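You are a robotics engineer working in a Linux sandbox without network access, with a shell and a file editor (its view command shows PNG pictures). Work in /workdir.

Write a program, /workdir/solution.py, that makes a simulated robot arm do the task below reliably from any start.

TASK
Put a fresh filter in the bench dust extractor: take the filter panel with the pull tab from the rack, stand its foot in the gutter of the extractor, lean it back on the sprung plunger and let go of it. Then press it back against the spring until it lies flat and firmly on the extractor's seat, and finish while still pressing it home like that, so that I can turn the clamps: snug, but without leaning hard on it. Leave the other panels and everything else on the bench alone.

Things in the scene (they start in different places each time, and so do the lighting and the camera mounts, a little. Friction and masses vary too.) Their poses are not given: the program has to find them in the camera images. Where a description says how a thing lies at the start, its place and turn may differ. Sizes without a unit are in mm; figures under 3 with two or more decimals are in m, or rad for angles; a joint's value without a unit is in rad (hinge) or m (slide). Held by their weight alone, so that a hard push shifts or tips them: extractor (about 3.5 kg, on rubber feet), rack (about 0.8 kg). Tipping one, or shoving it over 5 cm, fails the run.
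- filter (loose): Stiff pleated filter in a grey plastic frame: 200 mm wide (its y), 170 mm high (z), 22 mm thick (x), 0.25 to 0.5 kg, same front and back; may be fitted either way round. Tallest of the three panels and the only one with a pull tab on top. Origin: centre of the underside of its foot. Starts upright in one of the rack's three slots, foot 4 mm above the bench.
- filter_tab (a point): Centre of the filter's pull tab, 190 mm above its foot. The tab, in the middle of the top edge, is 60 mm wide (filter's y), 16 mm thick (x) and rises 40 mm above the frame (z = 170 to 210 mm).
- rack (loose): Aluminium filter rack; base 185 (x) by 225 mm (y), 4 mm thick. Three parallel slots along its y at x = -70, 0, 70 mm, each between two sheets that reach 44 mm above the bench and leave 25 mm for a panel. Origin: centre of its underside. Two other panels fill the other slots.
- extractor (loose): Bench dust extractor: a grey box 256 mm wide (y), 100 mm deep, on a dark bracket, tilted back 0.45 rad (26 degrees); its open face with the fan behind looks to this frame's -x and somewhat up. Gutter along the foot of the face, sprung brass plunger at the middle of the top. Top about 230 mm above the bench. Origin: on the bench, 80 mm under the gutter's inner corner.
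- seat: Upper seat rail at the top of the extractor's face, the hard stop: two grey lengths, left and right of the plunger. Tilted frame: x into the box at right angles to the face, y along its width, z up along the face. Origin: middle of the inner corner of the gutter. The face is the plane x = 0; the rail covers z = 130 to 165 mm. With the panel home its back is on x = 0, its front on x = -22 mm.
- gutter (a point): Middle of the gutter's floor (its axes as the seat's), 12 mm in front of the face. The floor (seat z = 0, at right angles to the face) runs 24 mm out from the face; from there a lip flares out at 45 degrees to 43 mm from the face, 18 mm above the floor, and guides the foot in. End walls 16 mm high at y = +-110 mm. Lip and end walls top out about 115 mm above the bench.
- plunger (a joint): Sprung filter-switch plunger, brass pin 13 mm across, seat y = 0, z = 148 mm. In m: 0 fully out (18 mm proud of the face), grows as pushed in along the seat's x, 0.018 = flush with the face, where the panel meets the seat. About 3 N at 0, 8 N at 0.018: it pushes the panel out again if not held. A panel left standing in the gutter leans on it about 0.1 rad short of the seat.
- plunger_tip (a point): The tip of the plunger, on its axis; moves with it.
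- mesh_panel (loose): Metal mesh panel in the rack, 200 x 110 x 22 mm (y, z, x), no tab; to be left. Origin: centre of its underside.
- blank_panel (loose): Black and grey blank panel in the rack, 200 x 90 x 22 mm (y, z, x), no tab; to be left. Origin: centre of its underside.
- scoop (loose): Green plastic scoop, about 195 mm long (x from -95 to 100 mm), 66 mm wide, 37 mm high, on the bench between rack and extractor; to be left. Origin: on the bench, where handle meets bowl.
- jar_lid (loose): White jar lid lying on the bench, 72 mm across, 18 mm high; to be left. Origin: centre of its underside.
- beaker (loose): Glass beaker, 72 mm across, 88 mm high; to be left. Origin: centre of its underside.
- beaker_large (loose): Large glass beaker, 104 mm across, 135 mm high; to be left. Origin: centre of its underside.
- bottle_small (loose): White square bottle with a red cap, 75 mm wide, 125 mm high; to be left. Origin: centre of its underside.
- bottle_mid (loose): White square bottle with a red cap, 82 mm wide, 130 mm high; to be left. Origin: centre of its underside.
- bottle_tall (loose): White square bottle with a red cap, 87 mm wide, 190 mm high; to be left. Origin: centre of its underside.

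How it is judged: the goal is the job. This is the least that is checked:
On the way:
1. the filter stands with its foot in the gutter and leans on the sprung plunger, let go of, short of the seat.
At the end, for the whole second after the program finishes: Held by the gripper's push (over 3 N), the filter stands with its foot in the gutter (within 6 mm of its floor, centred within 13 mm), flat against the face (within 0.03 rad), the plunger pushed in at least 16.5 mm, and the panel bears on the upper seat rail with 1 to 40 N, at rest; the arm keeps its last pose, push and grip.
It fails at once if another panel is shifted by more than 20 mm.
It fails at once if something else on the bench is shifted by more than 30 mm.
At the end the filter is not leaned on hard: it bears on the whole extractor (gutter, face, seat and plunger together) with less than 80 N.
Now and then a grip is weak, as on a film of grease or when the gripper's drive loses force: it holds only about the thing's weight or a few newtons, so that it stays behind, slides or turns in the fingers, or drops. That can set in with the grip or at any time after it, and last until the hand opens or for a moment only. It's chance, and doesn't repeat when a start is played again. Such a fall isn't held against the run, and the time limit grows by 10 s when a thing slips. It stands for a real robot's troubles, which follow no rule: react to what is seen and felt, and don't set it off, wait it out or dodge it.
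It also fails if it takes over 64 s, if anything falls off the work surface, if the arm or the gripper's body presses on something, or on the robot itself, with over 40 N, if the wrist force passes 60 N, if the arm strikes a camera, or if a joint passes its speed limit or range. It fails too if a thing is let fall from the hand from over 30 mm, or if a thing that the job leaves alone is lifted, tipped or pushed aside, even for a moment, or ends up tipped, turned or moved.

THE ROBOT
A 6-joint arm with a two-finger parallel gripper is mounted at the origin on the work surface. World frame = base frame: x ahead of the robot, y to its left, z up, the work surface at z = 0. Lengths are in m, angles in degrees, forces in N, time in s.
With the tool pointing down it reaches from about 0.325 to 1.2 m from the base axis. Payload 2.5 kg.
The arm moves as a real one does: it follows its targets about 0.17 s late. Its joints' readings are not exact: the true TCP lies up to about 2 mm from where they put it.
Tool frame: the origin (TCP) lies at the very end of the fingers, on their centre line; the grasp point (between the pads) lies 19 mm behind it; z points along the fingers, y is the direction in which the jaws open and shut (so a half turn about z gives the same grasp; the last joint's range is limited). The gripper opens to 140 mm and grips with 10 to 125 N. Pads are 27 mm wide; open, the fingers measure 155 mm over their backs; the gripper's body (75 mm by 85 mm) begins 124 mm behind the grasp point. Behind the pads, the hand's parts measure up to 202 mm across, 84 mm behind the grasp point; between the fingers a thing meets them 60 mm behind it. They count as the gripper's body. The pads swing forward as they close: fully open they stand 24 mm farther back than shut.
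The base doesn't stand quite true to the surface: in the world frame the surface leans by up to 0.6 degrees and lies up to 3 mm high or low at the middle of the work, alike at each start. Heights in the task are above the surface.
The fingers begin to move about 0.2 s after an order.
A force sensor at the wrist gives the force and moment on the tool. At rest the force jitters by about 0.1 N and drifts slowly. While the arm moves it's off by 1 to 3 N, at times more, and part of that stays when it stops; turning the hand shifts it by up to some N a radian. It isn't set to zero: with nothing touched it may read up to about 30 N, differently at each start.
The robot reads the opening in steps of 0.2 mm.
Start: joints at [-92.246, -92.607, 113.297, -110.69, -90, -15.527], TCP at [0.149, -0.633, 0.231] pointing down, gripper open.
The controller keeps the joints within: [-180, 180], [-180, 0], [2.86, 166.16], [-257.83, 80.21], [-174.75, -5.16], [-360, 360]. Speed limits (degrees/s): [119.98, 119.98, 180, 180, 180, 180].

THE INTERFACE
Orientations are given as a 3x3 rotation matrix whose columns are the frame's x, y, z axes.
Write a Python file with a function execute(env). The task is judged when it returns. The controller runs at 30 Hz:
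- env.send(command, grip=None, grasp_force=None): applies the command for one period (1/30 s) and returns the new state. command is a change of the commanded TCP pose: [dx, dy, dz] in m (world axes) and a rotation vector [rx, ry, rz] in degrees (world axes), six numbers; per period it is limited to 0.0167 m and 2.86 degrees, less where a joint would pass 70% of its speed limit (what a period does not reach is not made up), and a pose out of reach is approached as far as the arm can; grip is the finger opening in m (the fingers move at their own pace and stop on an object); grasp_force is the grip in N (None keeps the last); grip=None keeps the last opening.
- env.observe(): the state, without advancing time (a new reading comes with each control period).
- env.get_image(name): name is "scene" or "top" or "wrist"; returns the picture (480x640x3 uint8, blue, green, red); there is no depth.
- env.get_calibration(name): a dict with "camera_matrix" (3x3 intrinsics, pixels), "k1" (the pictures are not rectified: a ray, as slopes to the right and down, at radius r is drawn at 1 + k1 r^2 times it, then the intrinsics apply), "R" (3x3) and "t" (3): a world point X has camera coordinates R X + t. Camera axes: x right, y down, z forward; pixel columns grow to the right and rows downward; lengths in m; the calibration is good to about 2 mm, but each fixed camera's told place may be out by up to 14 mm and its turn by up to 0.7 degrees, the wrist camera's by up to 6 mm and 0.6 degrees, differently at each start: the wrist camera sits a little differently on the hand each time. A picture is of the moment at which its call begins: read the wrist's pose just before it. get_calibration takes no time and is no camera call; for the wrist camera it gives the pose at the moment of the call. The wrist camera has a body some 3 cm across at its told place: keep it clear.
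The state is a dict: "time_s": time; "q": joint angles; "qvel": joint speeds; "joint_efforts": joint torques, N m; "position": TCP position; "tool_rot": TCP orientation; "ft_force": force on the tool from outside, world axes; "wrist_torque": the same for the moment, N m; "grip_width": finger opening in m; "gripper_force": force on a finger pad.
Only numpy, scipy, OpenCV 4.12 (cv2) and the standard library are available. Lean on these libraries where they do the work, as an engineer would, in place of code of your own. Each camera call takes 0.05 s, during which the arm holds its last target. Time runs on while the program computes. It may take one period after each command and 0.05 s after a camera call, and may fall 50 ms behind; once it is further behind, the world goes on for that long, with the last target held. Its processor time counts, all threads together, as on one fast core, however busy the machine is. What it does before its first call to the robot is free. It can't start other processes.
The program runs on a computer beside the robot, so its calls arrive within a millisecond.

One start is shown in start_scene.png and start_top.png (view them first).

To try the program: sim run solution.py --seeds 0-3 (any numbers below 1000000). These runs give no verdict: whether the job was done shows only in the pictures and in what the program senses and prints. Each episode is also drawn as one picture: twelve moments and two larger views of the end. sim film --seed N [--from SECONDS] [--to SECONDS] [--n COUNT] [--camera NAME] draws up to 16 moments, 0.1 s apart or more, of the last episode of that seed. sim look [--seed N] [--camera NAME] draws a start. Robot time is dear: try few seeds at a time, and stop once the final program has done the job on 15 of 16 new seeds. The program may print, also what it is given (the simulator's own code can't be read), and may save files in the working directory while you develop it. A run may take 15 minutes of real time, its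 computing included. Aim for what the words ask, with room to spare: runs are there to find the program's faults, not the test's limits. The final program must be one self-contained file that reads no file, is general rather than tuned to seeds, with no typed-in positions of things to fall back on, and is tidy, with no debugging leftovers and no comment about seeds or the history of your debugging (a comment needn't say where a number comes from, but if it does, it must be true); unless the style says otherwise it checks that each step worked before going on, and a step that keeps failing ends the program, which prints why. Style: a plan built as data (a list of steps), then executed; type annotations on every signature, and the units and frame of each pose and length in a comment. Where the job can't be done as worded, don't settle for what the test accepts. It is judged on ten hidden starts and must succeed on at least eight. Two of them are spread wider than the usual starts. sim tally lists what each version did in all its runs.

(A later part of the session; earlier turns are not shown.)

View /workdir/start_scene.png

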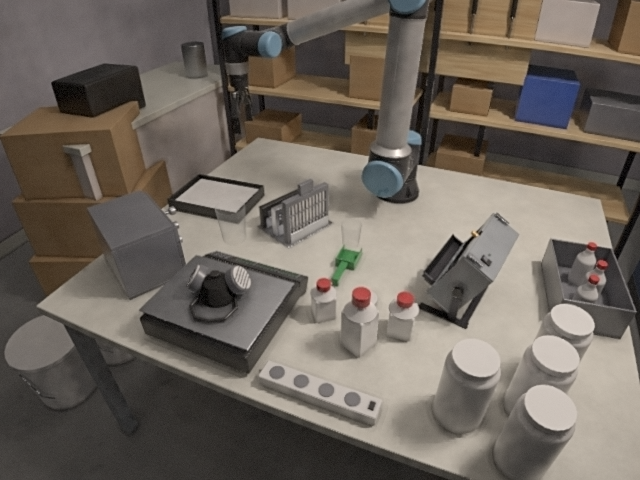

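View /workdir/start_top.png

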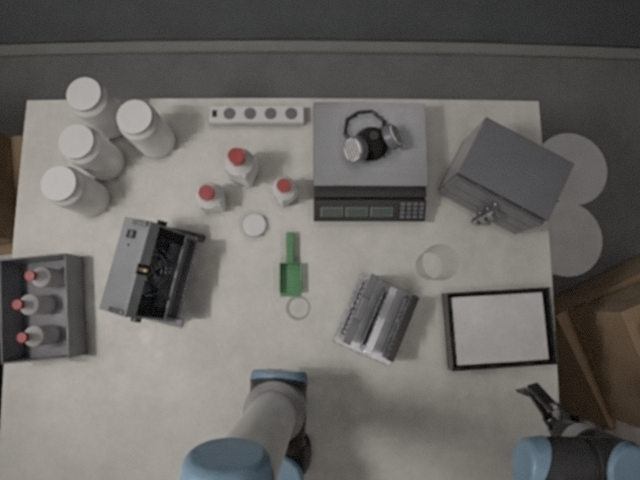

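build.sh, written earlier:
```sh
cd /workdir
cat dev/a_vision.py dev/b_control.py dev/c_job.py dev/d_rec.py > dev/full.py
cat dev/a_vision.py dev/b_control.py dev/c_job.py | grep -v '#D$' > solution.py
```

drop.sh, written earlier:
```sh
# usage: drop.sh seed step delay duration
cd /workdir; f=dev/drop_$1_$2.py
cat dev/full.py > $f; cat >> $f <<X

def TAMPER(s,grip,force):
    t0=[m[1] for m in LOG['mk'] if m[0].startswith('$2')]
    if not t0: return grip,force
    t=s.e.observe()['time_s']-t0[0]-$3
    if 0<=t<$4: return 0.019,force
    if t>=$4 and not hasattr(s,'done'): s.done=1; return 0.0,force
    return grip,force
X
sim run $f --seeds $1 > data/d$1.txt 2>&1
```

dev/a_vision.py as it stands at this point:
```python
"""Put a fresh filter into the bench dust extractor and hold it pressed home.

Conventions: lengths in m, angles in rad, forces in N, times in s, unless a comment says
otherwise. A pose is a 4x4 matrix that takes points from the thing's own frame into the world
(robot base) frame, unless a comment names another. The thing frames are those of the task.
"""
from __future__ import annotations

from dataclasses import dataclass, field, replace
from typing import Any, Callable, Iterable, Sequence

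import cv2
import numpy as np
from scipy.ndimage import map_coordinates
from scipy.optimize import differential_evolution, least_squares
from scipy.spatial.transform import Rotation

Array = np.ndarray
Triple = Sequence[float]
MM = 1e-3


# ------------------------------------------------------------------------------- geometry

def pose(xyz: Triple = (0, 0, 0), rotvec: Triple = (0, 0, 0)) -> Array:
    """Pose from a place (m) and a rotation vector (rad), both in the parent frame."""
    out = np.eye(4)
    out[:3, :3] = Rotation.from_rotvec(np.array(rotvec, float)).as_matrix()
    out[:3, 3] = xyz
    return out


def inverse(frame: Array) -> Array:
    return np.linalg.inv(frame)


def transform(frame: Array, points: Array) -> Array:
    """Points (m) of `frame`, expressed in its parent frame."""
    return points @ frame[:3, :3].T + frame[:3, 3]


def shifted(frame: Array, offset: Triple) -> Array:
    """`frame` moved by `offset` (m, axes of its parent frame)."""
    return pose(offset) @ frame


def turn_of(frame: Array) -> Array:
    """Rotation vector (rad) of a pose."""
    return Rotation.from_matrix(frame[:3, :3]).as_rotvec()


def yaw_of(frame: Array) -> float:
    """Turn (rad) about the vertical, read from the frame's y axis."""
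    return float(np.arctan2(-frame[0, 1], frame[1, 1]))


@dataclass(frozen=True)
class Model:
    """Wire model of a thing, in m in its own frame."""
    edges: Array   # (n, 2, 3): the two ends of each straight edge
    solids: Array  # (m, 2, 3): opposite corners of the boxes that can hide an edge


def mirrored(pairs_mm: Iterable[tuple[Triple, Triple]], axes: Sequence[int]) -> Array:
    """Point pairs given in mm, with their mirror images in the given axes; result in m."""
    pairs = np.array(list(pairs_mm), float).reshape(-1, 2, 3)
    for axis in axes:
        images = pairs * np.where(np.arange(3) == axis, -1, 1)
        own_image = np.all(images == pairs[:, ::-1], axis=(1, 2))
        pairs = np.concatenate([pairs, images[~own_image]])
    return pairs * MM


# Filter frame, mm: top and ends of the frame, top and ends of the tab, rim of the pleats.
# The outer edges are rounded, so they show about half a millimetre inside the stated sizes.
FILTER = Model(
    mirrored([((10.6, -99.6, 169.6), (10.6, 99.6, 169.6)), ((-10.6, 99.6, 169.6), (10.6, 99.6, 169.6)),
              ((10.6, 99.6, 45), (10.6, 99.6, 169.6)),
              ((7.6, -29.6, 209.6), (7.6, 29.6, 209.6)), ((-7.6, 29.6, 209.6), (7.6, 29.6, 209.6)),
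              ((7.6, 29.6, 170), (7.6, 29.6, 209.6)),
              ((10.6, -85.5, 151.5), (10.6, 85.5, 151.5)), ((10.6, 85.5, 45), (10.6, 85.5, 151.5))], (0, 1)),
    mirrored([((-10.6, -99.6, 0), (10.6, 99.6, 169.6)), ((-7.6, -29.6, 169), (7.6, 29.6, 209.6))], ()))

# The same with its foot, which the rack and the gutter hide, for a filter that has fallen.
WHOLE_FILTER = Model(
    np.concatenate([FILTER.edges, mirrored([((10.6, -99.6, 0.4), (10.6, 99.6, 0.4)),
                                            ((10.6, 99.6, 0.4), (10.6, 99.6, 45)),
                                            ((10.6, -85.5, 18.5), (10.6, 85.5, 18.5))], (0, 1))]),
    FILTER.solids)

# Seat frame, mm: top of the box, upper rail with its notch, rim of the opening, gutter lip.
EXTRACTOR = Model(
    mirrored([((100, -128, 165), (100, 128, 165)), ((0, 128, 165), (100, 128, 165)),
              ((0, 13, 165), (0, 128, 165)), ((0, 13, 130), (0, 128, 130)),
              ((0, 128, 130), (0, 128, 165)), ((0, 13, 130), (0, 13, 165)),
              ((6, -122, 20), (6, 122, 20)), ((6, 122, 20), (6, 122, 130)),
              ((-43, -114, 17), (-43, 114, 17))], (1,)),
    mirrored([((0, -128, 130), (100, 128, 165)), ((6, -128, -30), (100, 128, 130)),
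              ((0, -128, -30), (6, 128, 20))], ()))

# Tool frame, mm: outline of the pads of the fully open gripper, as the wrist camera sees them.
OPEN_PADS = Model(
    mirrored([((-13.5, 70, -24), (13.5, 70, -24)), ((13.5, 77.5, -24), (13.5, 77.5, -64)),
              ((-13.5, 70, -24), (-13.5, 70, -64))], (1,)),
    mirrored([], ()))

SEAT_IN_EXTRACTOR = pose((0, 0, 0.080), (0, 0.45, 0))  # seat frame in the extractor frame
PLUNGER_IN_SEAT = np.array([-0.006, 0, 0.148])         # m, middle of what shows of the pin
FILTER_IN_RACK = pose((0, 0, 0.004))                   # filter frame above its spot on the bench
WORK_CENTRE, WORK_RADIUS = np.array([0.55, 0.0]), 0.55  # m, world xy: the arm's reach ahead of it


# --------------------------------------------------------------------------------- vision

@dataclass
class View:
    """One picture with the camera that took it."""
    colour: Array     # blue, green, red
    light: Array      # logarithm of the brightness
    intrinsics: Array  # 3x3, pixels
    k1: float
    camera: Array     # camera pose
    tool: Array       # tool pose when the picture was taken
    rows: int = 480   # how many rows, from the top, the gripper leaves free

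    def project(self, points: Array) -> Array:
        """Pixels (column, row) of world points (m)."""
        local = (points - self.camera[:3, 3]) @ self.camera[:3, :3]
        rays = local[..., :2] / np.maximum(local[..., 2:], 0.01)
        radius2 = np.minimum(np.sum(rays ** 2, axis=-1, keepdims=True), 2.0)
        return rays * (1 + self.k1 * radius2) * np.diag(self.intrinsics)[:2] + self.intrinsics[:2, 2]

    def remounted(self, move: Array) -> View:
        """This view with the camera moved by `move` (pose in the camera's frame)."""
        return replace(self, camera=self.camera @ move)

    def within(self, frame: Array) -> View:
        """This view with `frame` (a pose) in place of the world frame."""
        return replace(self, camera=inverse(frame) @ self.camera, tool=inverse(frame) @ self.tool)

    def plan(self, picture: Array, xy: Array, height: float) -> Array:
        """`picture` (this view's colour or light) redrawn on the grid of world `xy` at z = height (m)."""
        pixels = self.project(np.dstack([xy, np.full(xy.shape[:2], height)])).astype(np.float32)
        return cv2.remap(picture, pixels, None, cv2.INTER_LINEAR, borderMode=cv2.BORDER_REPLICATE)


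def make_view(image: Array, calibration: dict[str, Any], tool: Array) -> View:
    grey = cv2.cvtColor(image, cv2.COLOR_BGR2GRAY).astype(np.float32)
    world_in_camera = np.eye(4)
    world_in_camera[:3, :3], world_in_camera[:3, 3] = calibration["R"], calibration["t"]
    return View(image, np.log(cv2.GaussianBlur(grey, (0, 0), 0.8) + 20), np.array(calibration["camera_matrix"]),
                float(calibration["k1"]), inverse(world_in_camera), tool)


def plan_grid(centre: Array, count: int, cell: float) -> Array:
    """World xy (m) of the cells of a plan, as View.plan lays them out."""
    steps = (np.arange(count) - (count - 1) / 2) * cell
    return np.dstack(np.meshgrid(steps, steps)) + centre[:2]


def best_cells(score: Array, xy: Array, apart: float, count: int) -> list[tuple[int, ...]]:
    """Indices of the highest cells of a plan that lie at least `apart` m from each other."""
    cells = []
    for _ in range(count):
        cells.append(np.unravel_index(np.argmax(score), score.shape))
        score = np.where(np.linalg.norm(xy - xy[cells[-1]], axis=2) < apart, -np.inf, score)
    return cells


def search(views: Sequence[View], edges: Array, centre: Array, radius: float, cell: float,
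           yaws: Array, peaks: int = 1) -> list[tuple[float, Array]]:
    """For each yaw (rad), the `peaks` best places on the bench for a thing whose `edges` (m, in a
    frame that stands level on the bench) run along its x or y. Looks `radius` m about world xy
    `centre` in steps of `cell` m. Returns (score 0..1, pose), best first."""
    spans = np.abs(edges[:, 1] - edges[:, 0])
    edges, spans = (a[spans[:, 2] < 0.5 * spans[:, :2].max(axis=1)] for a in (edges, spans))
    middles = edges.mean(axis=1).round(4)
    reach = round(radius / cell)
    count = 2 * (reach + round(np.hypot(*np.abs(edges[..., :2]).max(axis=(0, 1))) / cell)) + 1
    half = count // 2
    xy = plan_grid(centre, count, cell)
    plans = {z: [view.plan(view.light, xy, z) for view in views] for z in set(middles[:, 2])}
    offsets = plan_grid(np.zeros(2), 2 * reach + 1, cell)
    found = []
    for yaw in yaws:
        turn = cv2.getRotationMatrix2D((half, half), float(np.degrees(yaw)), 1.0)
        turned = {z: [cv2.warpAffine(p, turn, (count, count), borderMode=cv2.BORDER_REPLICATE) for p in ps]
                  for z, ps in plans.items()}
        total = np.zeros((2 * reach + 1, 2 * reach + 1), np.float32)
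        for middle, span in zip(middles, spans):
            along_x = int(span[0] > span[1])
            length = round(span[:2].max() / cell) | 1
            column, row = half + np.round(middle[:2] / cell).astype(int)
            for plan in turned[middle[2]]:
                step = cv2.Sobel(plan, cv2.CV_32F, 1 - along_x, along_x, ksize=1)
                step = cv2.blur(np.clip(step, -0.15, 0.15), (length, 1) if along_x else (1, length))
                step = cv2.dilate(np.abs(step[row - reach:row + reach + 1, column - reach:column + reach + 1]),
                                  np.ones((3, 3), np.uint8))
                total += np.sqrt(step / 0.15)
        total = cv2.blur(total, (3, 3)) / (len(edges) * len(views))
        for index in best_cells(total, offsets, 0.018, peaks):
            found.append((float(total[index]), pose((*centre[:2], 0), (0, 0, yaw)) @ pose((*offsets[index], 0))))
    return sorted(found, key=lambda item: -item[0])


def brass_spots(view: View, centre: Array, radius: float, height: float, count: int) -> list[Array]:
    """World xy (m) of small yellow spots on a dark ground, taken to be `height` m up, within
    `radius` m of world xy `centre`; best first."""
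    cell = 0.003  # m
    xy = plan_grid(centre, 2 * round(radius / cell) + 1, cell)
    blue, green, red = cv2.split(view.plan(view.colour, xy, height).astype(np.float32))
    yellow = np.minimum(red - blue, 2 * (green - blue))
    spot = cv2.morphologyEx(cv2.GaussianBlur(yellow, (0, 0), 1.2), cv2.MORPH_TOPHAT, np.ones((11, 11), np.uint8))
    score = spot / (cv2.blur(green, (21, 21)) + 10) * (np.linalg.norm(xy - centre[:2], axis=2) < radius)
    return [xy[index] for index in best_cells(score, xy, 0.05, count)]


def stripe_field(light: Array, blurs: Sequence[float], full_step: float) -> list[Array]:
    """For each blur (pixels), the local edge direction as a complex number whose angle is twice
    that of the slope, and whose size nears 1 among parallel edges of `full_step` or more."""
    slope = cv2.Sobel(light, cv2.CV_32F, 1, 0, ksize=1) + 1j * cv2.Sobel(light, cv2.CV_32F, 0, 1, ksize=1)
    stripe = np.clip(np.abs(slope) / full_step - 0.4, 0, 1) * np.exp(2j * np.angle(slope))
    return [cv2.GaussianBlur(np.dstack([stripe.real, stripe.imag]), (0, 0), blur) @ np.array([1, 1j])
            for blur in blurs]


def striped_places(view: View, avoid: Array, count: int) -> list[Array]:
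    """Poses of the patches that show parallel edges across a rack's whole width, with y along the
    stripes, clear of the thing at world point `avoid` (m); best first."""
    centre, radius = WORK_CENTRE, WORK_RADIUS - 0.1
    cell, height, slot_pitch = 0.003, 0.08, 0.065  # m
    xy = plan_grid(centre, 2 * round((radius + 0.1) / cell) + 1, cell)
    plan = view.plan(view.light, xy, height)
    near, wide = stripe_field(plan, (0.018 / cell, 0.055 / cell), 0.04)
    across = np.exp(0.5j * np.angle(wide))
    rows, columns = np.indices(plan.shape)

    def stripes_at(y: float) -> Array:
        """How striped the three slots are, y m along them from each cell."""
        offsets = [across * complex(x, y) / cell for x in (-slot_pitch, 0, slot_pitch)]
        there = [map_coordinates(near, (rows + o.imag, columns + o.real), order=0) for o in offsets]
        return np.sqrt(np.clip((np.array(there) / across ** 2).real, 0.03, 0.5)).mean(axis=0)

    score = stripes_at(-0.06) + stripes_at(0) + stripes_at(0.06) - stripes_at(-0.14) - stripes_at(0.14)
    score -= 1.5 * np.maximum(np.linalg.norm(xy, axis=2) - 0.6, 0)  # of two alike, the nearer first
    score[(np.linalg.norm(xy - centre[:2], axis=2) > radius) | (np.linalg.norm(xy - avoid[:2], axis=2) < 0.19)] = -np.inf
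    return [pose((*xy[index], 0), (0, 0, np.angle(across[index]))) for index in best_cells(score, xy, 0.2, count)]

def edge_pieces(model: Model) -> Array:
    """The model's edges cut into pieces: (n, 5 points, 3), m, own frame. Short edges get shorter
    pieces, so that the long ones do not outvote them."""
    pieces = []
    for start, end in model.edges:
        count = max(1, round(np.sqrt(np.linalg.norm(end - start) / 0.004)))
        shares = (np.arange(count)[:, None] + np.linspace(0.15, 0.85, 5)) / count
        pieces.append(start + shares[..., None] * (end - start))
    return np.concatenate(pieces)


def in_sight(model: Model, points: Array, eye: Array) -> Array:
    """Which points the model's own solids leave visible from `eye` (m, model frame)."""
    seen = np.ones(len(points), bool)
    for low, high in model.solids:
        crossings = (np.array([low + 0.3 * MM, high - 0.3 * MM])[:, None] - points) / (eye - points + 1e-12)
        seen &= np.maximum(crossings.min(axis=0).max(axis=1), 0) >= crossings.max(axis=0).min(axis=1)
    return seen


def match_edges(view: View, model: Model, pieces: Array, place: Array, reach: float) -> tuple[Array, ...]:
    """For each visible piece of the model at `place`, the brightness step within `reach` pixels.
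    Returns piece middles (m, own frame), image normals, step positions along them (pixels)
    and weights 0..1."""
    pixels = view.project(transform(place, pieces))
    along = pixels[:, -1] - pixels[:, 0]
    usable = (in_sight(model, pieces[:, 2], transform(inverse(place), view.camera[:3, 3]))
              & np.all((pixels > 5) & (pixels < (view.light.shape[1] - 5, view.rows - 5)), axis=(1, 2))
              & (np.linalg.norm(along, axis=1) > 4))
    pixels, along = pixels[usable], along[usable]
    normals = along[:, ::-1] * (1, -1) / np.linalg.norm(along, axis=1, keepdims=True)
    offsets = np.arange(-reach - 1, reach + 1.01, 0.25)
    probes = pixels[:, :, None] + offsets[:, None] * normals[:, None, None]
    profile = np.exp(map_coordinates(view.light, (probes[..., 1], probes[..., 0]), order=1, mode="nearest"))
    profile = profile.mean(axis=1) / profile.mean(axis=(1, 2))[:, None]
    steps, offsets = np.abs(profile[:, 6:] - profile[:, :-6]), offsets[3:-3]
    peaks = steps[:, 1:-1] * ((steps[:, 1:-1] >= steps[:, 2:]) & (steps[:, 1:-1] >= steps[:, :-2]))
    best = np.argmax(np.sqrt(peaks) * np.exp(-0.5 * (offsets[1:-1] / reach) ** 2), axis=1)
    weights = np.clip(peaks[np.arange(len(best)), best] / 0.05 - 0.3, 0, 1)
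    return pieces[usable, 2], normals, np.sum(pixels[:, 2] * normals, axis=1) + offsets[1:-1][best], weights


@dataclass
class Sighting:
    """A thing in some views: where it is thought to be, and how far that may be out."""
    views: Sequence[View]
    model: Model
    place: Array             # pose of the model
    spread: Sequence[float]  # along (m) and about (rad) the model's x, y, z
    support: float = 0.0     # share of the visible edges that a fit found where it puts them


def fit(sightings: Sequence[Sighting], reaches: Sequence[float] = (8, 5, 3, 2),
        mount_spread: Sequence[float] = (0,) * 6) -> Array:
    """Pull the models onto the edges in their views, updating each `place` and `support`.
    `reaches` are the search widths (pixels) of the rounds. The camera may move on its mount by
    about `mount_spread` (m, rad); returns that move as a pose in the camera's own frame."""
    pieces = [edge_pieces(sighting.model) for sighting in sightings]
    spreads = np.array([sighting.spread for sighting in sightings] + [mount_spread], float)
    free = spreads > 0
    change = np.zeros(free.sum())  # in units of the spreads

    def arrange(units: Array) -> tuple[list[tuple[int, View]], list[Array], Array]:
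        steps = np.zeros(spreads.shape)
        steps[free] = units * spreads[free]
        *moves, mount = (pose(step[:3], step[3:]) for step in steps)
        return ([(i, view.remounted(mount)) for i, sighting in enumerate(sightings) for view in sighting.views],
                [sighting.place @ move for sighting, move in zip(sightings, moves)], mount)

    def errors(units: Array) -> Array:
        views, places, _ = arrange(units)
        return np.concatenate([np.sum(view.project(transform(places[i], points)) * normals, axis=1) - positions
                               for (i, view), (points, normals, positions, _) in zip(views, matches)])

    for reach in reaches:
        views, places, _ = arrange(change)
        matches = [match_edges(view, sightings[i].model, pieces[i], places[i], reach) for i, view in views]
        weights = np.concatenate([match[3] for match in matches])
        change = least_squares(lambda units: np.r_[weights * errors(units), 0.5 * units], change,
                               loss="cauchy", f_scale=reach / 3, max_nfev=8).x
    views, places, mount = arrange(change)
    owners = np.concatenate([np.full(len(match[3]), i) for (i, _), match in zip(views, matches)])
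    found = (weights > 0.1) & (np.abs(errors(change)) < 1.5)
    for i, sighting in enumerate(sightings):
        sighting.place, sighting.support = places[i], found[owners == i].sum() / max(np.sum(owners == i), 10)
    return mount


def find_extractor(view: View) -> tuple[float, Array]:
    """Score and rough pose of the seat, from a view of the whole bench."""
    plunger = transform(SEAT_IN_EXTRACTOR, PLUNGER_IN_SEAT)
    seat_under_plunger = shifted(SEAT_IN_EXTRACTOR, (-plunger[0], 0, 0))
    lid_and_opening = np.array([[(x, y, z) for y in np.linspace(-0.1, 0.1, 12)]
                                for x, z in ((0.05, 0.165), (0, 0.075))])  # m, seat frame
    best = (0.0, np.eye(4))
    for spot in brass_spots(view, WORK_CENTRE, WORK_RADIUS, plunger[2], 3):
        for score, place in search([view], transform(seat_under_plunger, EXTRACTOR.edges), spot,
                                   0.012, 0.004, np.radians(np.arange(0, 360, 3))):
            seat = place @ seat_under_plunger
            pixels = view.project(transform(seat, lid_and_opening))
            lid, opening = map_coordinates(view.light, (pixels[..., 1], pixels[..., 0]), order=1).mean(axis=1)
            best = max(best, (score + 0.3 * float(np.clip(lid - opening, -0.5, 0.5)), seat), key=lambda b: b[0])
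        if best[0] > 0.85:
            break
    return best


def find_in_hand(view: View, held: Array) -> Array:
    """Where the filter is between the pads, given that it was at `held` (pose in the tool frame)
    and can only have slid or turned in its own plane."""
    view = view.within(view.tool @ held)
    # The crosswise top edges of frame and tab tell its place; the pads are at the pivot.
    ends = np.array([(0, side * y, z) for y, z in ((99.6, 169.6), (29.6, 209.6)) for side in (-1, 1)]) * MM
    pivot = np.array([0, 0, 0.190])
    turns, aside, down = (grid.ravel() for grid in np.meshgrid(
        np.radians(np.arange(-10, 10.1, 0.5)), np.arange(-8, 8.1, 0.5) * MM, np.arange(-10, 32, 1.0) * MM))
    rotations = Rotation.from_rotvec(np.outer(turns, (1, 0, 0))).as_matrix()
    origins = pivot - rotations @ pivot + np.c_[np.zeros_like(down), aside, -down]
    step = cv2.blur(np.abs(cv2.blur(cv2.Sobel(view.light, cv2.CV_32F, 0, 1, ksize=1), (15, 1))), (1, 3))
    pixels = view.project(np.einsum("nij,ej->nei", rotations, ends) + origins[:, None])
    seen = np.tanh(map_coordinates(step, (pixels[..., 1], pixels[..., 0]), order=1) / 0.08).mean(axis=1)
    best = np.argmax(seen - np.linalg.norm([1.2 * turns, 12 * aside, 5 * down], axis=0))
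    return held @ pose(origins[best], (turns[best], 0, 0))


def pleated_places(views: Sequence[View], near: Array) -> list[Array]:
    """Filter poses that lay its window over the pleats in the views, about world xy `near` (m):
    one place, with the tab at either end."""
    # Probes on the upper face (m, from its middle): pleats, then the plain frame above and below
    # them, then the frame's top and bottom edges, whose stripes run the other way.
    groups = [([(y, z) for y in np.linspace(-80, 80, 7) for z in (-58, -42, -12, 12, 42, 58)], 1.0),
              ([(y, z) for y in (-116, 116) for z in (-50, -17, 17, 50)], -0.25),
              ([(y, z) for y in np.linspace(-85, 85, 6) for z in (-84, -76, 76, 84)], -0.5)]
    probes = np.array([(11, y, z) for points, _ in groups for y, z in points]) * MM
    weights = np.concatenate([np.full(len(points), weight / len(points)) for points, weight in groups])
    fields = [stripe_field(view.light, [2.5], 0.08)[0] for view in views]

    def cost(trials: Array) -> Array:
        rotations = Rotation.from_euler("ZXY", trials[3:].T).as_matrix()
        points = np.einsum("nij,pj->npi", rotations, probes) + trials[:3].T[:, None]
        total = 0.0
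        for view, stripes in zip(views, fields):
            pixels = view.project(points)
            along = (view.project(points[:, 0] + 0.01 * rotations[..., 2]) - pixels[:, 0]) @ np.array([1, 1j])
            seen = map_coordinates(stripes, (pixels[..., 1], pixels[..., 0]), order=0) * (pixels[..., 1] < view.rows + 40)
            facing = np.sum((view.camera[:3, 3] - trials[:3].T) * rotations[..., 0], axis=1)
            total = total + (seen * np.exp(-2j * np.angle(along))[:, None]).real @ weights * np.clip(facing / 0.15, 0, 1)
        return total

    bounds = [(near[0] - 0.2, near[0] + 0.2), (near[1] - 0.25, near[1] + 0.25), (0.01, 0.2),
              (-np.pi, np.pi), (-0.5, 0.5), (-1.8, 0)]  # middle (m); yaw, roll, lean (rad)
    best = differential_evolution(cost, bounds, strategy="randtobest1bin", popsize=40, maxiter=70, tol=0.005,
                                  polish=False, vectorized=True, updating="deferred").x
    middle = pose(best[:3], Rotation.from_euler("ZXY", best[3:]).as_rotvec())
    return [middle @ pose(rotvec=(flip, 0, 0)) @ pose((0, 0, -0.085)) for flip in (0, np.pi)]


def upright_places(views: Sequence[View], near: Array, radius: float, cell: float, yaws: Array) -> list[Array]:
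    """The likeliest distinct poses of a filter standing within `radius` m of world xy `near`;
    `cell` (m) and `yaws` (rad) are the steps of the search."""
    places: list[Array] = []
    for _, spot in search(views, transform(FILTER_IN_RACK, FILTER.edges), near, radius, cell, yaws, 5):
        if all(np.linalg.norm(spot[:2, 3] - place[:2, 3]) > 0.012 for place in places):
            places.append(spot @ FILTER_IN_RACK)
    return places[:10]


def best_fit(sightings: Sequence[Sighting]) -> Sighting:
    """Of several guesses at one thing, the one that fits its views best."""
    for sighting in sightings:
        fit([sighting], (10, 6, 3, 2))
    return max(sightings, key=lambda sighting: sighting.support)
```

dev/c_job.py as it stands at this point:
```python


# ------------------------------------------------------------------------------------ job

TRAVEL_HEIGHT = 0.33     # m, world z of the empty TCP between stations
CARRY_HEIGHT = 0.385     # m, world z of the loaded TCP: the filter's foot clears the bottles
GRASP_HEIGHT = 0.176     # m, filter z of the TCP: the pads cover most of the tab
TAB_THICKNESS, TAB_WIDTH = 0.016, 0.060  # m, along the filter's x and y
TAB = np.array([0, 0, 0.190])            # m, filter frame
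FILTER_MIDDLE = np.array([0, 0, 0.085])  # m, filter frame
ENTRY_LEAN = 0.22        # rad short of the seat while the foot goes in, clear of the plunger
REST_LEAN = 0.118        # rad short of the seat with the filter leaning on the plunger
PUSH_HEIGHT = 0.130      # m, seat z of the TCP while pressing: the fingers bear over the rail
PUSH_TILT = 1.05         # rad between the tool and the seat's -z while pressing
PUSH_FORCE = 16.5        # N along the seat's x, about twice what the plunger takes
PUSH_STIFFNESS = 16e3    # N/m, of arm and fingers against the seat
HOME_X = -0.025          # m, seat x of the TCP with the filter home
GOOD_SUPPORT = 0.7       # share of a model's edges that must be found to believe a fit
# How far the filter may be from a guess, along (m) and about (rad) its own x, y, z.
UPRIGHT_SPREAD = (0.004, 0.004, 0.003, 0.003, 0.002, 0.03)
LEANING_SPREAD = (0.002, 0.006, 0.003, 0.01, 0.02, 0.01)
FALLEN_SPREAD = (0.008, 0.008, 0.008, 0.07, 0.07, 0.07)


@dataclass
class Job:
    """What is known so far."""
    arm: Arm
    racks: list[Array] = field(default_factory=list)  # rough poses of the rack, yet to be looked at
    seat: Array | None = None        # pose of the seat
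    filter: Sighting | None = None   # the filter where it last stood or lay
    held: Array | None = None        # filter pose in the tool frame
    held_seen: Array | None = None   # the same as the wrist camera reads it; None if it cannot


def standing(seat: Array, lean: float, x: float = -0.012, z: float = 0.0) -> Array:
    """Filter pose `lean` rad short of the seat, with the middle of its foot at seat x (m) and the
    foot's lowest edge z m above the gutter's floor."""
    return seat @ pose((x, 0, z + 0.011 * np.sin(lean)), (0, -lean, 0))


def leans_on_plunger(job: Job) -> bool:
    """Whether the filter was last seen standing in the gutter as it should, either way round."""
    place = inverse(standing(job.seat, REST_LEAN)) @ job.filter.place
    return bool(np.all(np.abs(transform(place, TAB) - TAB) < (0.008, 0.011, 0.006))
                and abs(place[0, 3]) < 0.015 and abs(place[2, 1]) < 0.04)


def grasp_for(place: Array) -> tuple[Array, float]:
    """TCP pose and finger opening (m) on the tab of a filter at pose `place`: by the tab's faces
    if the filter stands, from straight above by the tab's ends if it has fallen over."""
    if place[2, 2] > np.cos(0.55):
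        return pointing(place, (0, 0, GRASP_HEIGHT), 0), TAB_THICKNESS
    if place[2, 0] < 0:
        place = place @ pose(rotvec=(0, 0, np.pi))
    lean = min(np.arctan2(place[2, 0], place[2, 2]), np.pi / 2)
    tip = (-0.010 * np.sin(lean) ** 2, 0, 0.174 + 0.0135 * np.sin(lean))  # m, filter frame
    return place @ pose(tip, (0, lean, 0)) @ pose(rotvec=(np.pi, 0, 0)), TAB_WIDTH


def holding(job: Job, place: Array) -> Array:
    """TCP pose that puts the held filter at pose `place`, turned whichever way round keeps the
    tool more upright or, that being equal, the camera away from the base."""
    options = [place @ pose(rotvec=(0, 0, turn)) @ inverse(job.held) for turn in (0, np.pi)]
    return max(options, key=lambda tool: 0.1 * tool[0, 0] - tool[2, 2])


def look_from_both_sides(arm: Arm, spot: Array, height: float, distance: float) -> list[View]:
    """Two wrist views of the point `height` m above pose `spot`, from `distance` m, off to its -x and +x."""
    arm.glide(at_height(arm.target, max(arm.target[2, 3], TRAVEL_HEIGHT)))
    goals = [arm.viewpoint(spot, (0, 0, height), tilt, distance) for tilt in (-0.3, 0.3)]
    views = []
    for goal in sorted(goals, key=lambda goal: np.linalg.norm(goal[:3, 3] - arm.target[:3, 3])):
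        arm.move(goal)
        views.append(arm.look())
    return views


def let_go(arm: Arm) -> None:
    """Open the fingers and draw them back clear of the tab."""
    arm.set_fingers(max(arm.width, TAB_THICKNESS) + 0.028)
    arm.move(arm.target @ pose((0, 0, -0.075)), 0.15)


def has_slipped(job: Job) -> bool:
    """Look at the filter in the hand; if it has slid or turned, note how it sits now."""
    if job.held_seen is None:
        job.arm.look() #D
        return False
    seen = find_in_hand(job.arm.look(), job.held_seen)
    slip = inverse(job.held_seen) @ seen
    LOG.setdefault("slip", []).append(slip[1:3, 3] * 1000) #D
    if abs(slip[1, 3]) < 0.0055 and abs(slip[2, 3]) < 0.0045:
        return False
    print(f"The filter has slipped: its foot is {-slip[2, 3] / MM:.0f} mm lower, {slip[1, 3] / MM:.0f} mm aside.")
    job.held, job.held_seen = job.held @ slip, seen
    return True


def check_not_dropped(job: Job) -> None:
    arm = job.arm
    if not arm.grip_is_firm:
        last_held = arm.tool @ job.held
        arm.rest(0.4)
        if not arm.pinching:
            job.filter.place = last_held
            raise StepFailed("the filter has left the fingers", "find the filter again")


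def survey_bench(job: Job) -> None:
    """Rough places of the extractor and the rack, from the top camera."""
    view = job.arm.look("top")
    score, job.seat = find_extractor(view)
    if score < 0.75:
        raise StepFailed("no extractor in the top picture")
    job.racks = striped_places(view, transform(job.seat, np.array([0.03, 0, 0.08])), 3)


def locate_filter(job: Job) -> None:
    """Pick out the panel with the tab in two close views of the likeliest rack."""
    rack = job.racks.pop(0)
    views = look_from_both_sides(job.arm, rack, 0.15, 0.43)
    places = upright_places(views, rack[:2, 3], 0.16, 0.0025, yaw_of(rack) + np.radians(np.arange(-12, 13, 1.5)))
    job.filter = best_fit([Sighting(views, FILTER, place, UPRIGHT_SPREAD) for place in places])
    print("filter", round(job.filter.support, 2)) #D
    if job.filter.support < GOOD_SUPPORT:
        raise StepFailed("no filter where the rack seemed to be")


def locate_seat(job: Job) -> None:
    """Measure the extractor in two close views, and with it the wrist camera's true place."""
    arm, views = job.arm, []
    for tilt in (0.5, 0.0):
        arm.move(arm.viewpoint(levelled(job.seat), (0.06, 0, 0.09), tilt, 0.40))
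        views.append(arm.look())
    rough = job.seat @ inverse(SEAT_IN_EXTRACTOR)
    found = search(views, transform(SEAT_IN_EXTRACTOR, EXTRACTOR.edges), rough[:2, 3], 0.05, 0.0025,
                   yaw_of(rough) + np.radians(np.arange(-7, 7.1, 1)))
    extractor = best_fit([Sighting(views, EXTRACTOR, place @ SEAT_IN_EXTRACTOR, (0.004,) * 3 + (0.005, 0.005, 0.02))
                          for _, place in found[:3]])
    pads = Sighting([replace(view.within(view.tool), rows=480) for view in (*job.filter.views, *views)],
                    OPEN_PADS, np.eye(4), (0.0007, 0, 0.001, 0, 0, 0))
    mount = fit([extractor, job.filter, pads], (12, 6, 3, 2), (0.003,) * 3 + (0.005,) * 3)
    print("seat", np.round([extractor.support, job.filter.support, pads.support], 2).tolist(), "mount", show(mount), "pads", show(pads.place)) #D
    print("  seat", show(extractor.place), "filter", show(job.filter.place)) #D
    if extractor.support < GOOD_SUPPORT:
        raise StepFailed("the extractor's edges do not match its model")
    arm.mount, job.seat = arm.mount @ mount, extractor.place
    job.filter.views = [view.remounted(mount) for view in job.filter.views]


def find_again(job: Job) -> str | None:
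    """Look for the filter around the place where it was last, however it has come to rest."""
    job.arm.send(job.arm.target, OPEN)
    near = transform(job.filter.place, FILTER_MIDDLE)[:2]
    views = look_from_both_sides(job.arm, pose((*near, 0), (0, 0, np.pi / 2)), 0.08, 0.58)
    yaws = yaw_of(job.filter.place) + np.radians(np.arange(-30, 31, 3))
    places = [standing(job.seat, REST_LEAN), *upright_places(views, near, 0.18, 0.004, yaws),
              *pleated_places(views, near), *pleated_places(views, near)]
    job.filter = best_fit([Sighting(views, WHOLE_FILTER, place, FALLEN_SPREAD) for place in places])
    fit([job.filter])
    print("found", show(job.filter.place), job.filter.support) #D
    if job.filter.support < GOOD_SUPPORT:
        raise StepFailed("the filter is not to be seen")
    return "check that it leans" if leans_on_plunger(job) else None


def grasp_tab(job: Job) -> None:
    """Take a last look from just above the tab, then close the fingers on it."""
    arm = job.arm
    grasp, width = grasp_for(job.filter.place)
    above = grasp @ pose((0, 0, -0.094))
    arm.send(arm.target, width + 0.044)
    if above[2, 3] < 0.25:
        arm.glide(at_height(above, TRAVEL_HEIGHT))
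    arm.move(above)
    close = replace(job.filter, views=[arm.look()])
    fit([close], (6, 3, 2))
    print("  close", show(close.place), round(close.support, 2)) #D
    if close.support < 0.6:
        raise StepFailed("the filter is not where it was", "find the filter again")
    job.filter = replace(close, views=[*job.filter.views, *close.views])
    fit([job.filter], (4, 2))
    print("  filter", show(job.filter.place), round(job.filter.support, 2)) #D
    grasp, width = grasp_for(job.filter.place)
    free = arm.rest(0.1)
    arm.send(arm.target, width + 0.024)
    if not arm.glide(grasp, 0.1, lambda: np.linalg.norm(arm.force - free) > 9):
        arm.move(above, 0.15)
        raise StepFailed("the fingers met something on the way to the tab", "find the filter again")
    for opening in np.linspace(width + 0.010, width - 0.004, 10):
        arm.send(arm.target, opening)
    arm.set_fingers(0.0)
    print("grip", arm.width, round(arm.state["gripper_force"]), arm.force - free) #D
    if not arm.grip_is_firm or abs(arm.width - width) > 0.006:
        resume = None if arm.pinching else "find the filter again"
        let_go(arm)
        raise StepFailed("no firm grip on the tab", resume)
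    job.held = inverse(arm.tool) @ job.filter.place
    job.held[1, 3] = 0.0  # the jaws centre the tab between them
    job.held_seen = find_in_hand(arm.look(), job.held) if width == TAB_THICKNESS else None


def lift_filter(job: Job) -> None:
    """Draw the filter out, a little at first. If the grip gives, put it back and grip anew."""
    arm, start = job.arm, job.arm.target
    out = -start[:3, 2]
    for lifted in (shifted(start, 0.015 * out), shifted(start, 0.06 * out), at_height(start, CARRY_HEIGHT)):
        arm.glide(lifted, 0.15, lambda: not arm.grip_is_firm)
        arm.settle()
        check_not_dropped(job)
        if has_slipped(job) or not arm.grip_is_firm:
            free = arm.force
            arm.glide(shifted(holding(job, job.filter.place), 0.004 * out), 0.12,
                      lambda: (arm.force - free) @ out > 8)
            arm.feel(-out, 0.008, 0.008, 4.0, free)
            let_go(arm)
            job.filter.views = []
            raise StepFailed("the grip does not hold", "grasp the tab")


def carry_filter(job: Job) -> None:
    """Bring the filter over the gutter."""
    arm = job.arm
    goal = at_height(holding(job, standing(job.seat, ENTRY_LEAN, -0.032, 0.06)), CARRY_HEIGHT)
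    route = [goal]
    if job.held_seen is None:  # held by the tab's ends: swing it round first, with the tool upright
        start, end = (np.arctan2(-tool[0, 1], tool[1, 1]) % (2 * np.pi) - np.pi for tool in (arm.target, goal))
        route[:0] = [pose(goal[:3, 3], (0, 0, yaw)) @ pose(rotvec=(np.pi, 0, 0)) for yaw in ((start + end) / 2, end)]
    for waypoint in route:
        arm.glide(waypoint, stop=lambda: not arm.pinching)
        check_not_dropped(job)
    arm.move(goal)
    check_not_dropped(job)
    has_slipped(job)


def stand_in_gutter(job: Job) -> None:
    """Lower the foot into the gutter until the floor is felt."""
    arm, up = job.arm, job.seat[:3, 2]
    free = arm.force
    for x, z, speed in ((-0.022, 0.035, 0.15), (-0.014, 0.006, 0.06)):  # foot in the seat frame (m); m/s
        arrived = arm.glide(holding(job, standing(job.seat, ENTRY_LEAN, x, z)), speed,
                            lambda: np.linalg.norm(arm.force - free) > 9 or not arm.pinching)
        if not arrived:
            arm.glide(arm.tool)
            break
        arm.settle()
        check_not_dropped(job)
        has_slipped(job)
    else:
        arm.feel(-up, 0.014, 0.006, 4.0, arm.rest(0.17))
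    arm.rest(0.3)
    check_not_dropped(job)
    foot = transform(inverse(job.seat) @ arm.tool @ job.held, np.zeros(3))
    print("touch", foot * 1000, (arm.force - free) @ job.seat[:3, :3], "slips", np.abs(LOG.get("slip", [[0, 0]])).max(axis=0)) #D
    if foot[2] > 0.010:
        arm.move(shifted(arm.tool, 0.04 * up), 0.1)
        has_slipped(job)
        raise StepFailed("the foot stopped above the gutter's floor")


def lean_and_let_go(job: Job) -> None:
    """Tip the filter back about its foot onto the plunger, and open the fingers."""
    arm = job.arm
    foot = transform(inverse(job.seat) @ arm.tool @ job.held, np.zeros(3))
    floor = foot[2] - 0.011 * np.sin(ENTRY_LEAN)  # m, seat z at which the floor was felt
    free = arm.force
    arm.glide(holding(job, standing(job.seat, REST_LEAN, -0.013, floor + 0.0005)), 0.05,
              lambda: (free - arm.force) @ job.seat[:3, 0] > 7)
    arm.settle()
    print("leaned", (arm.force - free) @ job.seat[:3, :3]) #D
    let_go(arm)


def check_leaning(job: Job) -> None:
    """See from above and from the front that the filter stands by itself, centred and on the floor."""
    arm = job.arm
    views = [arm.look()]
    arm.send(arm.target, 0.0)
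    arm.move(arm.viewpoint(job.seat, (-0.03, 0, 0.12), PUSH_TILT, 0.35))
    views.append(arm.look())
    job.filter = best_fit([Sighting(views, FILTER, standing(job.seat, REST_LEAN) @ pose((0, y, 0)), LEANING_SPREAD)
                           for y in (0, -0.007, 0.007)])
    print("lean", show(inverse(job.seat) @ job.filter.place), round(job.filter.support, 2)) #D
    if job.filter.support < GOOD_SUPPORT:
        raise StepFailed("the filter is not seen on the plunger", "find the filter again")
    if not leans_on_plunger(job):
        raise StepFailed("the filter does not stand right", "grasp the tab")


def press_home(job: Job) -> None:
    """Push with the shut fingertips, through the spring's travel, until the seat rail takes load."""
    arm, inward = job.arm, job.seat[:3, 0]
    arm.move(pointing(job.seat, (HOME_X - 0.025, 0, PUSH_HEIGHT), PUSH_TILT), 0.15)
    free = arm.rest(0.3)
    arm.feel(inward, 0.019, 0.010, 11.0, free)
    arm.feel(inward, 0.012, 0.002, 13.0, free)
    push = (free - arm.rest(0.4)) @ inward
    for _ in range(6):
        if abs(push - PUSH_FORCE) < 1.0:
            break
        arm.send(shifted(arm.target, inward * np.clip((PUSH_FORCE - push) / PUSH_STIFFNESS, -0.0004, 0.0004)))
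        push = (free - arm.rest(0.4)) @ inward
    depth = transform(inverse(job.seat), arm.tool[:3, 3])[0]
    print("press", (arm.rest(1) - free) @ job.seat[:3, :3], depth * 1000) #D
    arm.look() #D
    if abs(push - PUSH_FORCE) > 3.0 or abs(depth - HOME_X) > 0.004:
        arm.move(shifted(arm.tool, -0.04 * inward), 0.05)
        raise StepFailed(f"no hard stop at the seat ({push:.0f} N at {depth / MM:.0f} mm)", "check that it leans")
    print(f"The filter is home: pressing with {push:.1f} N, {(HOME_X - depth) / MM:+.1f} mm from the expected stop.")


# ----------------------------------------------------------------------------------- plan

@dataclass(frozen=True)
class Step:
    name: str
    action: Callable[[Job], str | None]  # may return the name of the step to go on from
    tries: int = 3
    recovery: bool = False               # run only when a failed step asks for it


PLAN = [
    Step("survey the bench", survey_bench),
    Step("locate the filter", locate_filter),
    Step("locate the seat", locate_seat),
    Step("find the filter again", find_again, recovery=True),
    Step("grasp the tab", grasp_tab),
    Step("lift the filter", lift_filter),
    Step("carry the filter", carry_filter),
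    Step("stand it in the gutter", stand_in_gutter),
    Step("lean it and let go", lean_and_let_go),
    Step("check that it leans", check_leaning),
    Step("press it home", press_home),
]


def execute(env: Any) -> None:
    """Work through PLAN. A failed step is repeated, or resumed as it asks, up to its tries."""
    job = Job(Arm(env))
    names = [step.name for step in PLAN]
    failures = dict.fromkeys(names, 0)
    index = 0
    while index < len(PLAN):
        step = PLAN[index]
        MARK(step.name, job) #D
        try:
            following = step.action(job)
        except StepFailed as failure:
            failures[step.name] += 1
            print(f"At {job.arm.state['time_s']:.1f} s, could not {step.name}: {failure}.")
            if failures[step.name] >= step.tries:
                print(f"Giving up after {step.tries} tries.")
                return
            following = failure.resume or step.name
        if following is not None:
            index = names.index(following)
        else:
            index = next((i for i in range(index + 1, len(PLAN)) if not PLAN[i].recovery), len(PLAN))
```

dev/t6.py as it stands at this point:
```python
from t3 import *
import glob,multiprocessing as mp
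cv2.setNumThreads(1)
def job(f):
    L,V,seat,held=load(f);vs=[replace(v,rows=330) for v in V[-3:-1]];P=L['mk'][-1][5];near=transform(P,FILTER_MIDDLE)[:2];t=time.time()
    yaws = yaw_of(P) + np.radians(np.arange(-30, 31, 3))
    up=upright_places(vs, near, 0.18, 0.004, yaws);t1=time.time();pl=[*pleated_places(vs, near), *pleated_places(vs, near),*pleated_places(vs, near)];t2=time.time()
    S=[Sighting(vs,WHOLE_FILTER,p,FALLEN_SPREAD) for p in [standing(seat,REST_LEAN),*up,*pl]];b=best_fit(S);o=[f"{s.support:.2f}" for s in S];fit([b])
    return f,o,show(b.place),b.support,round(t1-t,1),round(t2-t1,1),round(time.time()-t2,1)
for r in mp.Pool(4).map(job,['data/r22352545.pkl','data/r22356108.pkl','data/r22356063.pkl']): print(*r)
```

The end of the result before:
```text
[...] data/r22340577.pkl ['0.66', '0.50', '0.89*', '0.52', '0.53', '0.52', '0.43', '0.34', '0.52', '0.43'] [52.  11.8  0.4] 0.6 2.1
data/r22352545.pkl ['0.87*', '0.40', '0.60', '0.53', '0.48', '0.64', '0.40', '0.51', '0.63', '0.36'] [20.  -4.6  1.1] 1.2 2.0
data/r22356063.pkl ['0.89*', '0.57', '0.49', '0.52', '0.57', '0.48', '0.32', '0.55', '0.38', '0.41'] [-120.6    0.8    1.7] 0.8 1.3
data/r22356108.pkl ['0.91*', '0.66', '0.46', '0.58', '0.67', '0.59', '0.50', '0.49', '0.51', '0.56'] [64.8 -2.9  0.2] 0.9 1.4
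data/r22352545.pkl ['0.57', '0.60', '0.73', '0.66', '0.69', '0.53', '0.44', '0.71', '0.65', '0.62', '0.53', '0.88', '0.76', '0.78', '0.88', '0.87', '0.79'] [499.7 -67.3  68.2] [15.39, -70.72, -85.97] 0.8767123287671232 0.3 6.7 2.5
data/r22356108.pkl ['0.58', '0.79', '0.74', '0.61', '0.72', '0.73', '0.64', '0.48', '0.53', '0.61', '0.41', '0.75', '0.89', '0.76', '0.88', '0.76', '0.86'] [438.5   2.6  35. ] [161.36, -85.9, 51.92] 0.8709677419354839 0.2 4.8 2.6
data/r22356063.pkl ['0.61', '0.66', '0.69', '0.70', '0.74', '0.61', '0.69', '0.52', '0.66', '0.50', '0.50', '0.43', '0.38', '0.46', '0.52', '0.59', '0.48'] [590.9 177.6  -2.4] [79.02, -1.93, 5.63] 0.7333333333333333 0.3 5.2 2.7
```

```bash
cd /workdir; python3 - <<'E'
s=open('dev/a_vision.py').read()
a=s.index("def upright_places");b=s.index("def best_fit")
s=s[:a]+'''def standing_places(views: Sequence[View], near: Array, cell: float, yaws: Array, lean: float,
                    count: int) -> list[Array]:
    """The `count` likeliest distinct poses of a filter that stands on the bench about world xy
    `near`, `lean` rad off upright; `cell` (m) and `yaws` (rad) are the steps of the search."""
    stance = FILTER_IN_RACK @ pose(rotvec=(0, lean, 0))
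    places: list[Array] = []
    for _, spot in search(views, transform(stance, FILTER.edges), near, 0.17, cell, yaws, 5):
        if all(np.linalg.norm(spot[:2, 3] - place[:2, 3]) > 0.012 for place in places):
            places.append(spot @ stance)
    return places[:count]


'''+s[b:]
open('dev/a_vision.py','w').write(s)
s=open('dev/c_job.py').read()
s=s.replace("upright_places(views, rack[:2, 3], 0.16, 0.0025, yaw_of(rack) + np.radians(np.arange(-12, 13, 1.5)))","standing_places(views, rack[:2, 3], 0.0025, yaw_of(rack) + np.radians(np.arange(-12, 13, 1.5)), 0, 10)")
s=s.replace('''    places = [standing(job.seat, REST_LEAN), *upright_places(views, near, 0.18, 0.004, yaws),
              *pleated_places(views, near), *pleated_places(views, near)]
''','''    places = [standing(job.seat, REST_LEAN), *pleated_places(views, near), *pleated_places(views, near)]
    for lean in (-0.3, -0.15, 0, 0.15, 0.3):
        places += standing_places(views, near, 0.003, yaws, lean, 4)
''')
s=s.replace("np.arctan2(-tool[0, 1], tool[1, 1]) % (2 * np.pi) - np.pi","np.arctan2(tool[0, 1], -tool[1, 1])").replace("GOOD_SUPPORT = 0.7 ","GOOD_SUPPORT = 0.72")
open('dev/c_job.py','w').write(s)
s=open('dev/t6.py').read().replace("up=upright_places(vs, near, 0.18, 0.004, yaws)","up=[p for l in (-.3,-.15,0,.15,.3) for p in standing_places(vs,near,.003,yaws,l,4)]");open('dev/t6.py','w').write(s)
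E
sh dev/build.sh; OMP_NUM_THREADS=1 python3 dev/t6.py
sh dev/drop.sh 9 lift 0.3 0.25 & sh dev/drop.sh 6 carry 0.7 0.3 & sh dev/drop.sh 11 carry 1.0 0.3 & sh dev/drop.sh 5 lift 2.7 0.3 & wait; cat data/d{9,6,11,5}.txt
```

```text
data/r22352545.pkl ['0.57', '0.46', '0.54', '0.65', '0.58', '0.54', '0.54', '0.61', '0.54', '0.65', '0.75', '0.77', '0.57', '0.59', '0.56', '0.58', '0.69', '0.58', '0.52', '0.56', '0.63', '0.76', '0.88', '0.88', '0.77', '0.79', '0.88'] [499.7 -67.3  68. ] [15.24, -70.65, -85.84] 0.8835616438356164 3.3 4.6 3.7
data/r22356108.pkl ['0.58', '0.74', '0.74', '0.69', '0.66', '0.75', '0.78', '0.74', '0.73', '0.73', '0.74', '0.63', '0.68', '0.76', '0.73', '0.66', '0.71', '0.58', '0.60', '0.59', '0.74', '0.75', '0.85', '0.75', '0.85', '0.87', '0.75'] [438.5   2.5  34.8] [162.46, -85.88, 50.85] 0.8709677419354839 2.9 4.1 3.2
data/r22356063.pkl ['0.61', '0.66', '0.63', '0.62', '0.63', '0.76', '0.63', '0.66', '0.74', '0.65', '0.68', '0.73', '0.69', '0.75', '0.58', '0.67', '0.71', '0.62', '0.83', '0.64', '0.71', '0.35', '0.29', '0.54', '0.50', '0.50', '0.50'] [633.5  73.4   0.6] [80.4, 14.73, 0.21] 0.872 2.6 5.5 4.5
seed 9: ran (44.15 s, 1.43 s of it while the program computed)
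  peaks (forces smoothed over 0.04 s; joint_speed as a share of its limit): {'wrist_N': 19.68, 'joint_speed': 0.49}
  printed:
    filter 0.89
    seat [0.91, 0.93, 0.67] mount [-2.7 -1.3  2.7] [0.11, -0.07, -0.4] pads [0.1 0.  0.3] [0.0, 0.0, 0.0]
      seat [424.8 124.6  77.9] [99.92, 25.68, 0.5] filter [456.8 -70.6   0.8] [88.26, 0.02, -0.1]
      close [457.3 -70.    3.4] [88.66, -0.13, -0.17] 0.89
      filter [456.8 -69.9   0.9] [88.55, -0.17, -0.08] 0.94
    grip 0.012595 108 [0.1 0.  4.7]
    The filter has slipped: its foot is 15 mm lower, -2 mm aside.
    At 17.5 s, could not lift the filter: the grip does not hold.
      close [458.2 -68.9  -0. ] [88.77, -0.44, -0.13] 0.93
      filter [458.4 -68.7  -0.1] [88.79, -0.53, -0.18] 0.98
    grip 0.012824 108 [-0.1 -0.5  4.3]
    The filter has slipped: its foot is -5 mm lower, 7 mm aside.
    touch [-15.    6.8   4.7] [ 0.1  3.5 11.6] slips [ 7.1 15. ]
    leaned [-0.4 -1.3 -3.9]
    lean [-9.  -3.6  1.6] [0.21, -7.55, -0.05] 0.87
    press [-15.9   5.1   8.3] -25.83920862397658
    The filter is home: pressing with 15.8 N, +0.8 mm from the expected stop.
    times [('survey', 0.0), ('locate', 0.0), ('locate', 5.4), ('grasp', 9.3), ('lift', 13.7), ('grasp', 17.5), ('lift', 20.2), ('carry', 23.6), ('stand', 25.3), ('lean', 29.7), ('check', 32.6), ('press', 34.7)]
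    data/r22725854.pkl
seed 9 drawn, picture: /workdir/pics/film_20_9.png
1 run
seed 6: ran (59.28 s, 3.81 s of it while the program computed)
  peaks (forces smoothed over 0.04 s; joint_speed as a share of its limit): {'wrist_N': 18.94, 'joint_speed': 0.44}
  printed:
    filter 0.93
    seat [0.97, 0.95, 0.72] mount [-1.3 -1.5  5. ] [0.62, -0.07, 0.01] pads [-0.   0.   0.3] [0.0, 0.0, 0.0]
      seat [603.4 235.5  78.6] [85.7, 26.09, 0.65] filter [ 516.7 -299.9    0.2] [83.6, -0.11, 0.53]
      close [ 516.8 -300.    10.5] [83.77, -0.11, 0.61] 0.92
      filter [ 516.5 -299.8    7.3] [83.59, -0.25, 0.62] 0.79
    grip 0.011908 108 [0.2 0.1 5.2]
    At 19.9 s, could not carry the filter: the filter has left the fingers.
    found [ 570.1 -124.2   13.6] [-65.5, -77.86, -35.08] 0.951048951048951
      close [ 568.4 -126.1   13.9] [-66.94, -78.91, -33.9] 0.92
      filter [ 569.6 -124.4   13.6] [-63.07, -77.89, -37.52] 0.86
    grip 0.054502 110 [-1.7 -1.4  8.3]
    touch [-13.7  -0.    4.1] [3.7 0.3 6.5] slips [2.2 2. ]
    leaned [-2.4  0.3 -3.9]
    lean [-8.6  0.3 -0.7] [-0.42, -7.23, 0.0] 0.87
    press [-16.6   4.8   8.1] -24.91837885424844
    The filter is home: pressing with 16.5 N, -0.1 mm from the expected stop.
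    times [('survey', 0.0), ('locate', 0.0), ('locate', 5.2), ('grasp', 9.3), ('lift', 14.8), ('carry', 18.2), ('find', 19.9), ('grasp', 22.8), ('lift', 31.8), ('carry', 36.1), ('stand', 40.1), ('lean', 43.7), ('check', 46.6), ('press', 49.5)]
    data/r22755752.pkl
seed 6 drawn, picture: /workdir/pics/film_21_6.png
1 run
seed 11: stopped at 38.72 s: the force at the wrist passed 60 N (38.72 s, 5.79 s of it while the program computed)
  peaks (forces smoothed over 0.04 s; joint_speed as a share of its limit): {'wrist_N': 66.54, 'joint_speed': 0.52}
  printed:
    filter 0.94
    seat [0.85, 0.91, 0.67] mount [-2.3 -3.8 -2.9] [-0.01, -0.11, -0.1] pads [-0.3  0.  -0.7] [0.0, 0.0, 0.0]
      seat [534.6 199.   78.4] [74.09, 26.19, 0.34] filter [ 453.5 -246.6    1.1] [61.48, 0.04, 0.22]
      close [ 454.3 -246.1    2.7] [61.03, -0.32, 0.19] 0.98
      filter [ 453.8 -245.6    1.7] [61.24, -0.35, 0.31] 0.93
    grip 0.012595 108 [0.5 0.1 4.4]
    At 19.3 s, could not carry the filter: the filter has left the fingers.
    found [535.9 229.6  -3.6] [73.58, -10.85, 2.88] 0.7477477477477478
      close [534.5 249.8 -71.1] [73.16, -13.53, 3.91] 0.52
    At 27.3 s, could not grasp the tab: the filter is not where it was.
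    found [438.1  38.1  42.8] [102.73, -77.58, 106.06] 0.8193548387096774
      close [438.1  39.9  44.3] [94.91, -77.31, 113.93] 0.9
      filter [438.6  38.7  42.8] [96.24, -77.82, 112.83] 0.84
    times [('survey', 0.0), ('locate', 0.0), ('locate', 4.6), ('grasp', 8.8), ('lift', 14.0), ('carry', 17.3), ('find', 19.3), ('grasp', 22.3), ('find', 27.3), ('grasp', 30.6)]
    data/r22708789.pkl
seed 11 drawn, picture: /workdir/pics/film_23_11.png
1 run
seed 5: ran (54.2 s, 4.03 s of it while the program computed)
  peaks (forces smoothed over 0.04 s; joint_speed as a share of its limit): {'wrist_N': 19.26, 'joint_speed': 0.35}
  printed:
    filter 0.91
    seat [0.89, 0.94, 0.68] mount [-1.6  4.9 -1.1] [0.03, -0.07, 0.06] pads [ 0.3  0.  -0.5] [0.0, 0.0, 0.0]
      seat [579.8 280.6  78.9] [82.76, 25.99, 0.47] filter [ 487.2 -288.8    1.1] [80.32, 0.09, -0.1]
      close [ 487.4 -287.8    2.1] [81.35, -0.01, -0.15] 0.86
      filter [ 487.8 -288.2    1.7] [80.56, -0.06, -0.3] 0.9
    grip 0.012595 108 [-0.1 -0.1  4.6]
    At 18.7 s, could not lift the filter: the filter has left the fingers.
    found [ 555.6 -298.9    1.3] [79.42, -0.24, 0.24] 0.8672566371681416
      close [ 560.7 -303.7   -0.4] [78.65, 1.12, -1.87] 0.81
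      filter [ 557.2 -301.8    0.9] [79.21, 0.51, -0.53] 0.91
    grip 0.012595 108 [-1.3 -0.6  4.7]
    touch [-13.6  -0.1  -1.1] [-0.5  2.4  8.3] slips [1.2 1. ]
    leaned [ 0.6 -2.8 -6.6]
    lean [-10.    1.3   0.8] [-0.01, -7.25, 0.0] 0.9
    press [-16.5   5.4   8. ] -24.619459392221042
    The filter is home: pressing with 16.4 N, -0.4 mm from the expected stop.
    times [('survey', 0.0), ('locate', 0.0), ('locate', 4.8), ('grasp', 9.2), ('lift', 14.9), ('find', 18.7), ('grasp', 21.7), ('lift', 28.2), ('carry', 31.6), ('stand', 34.9), ('lean', 39.4), ('check', 42.2), ('press', 44.3)]
    data/r22742514.pkl
seed 5 drawn, picture: /workdir/pics/film_22_5.png
1 run
```

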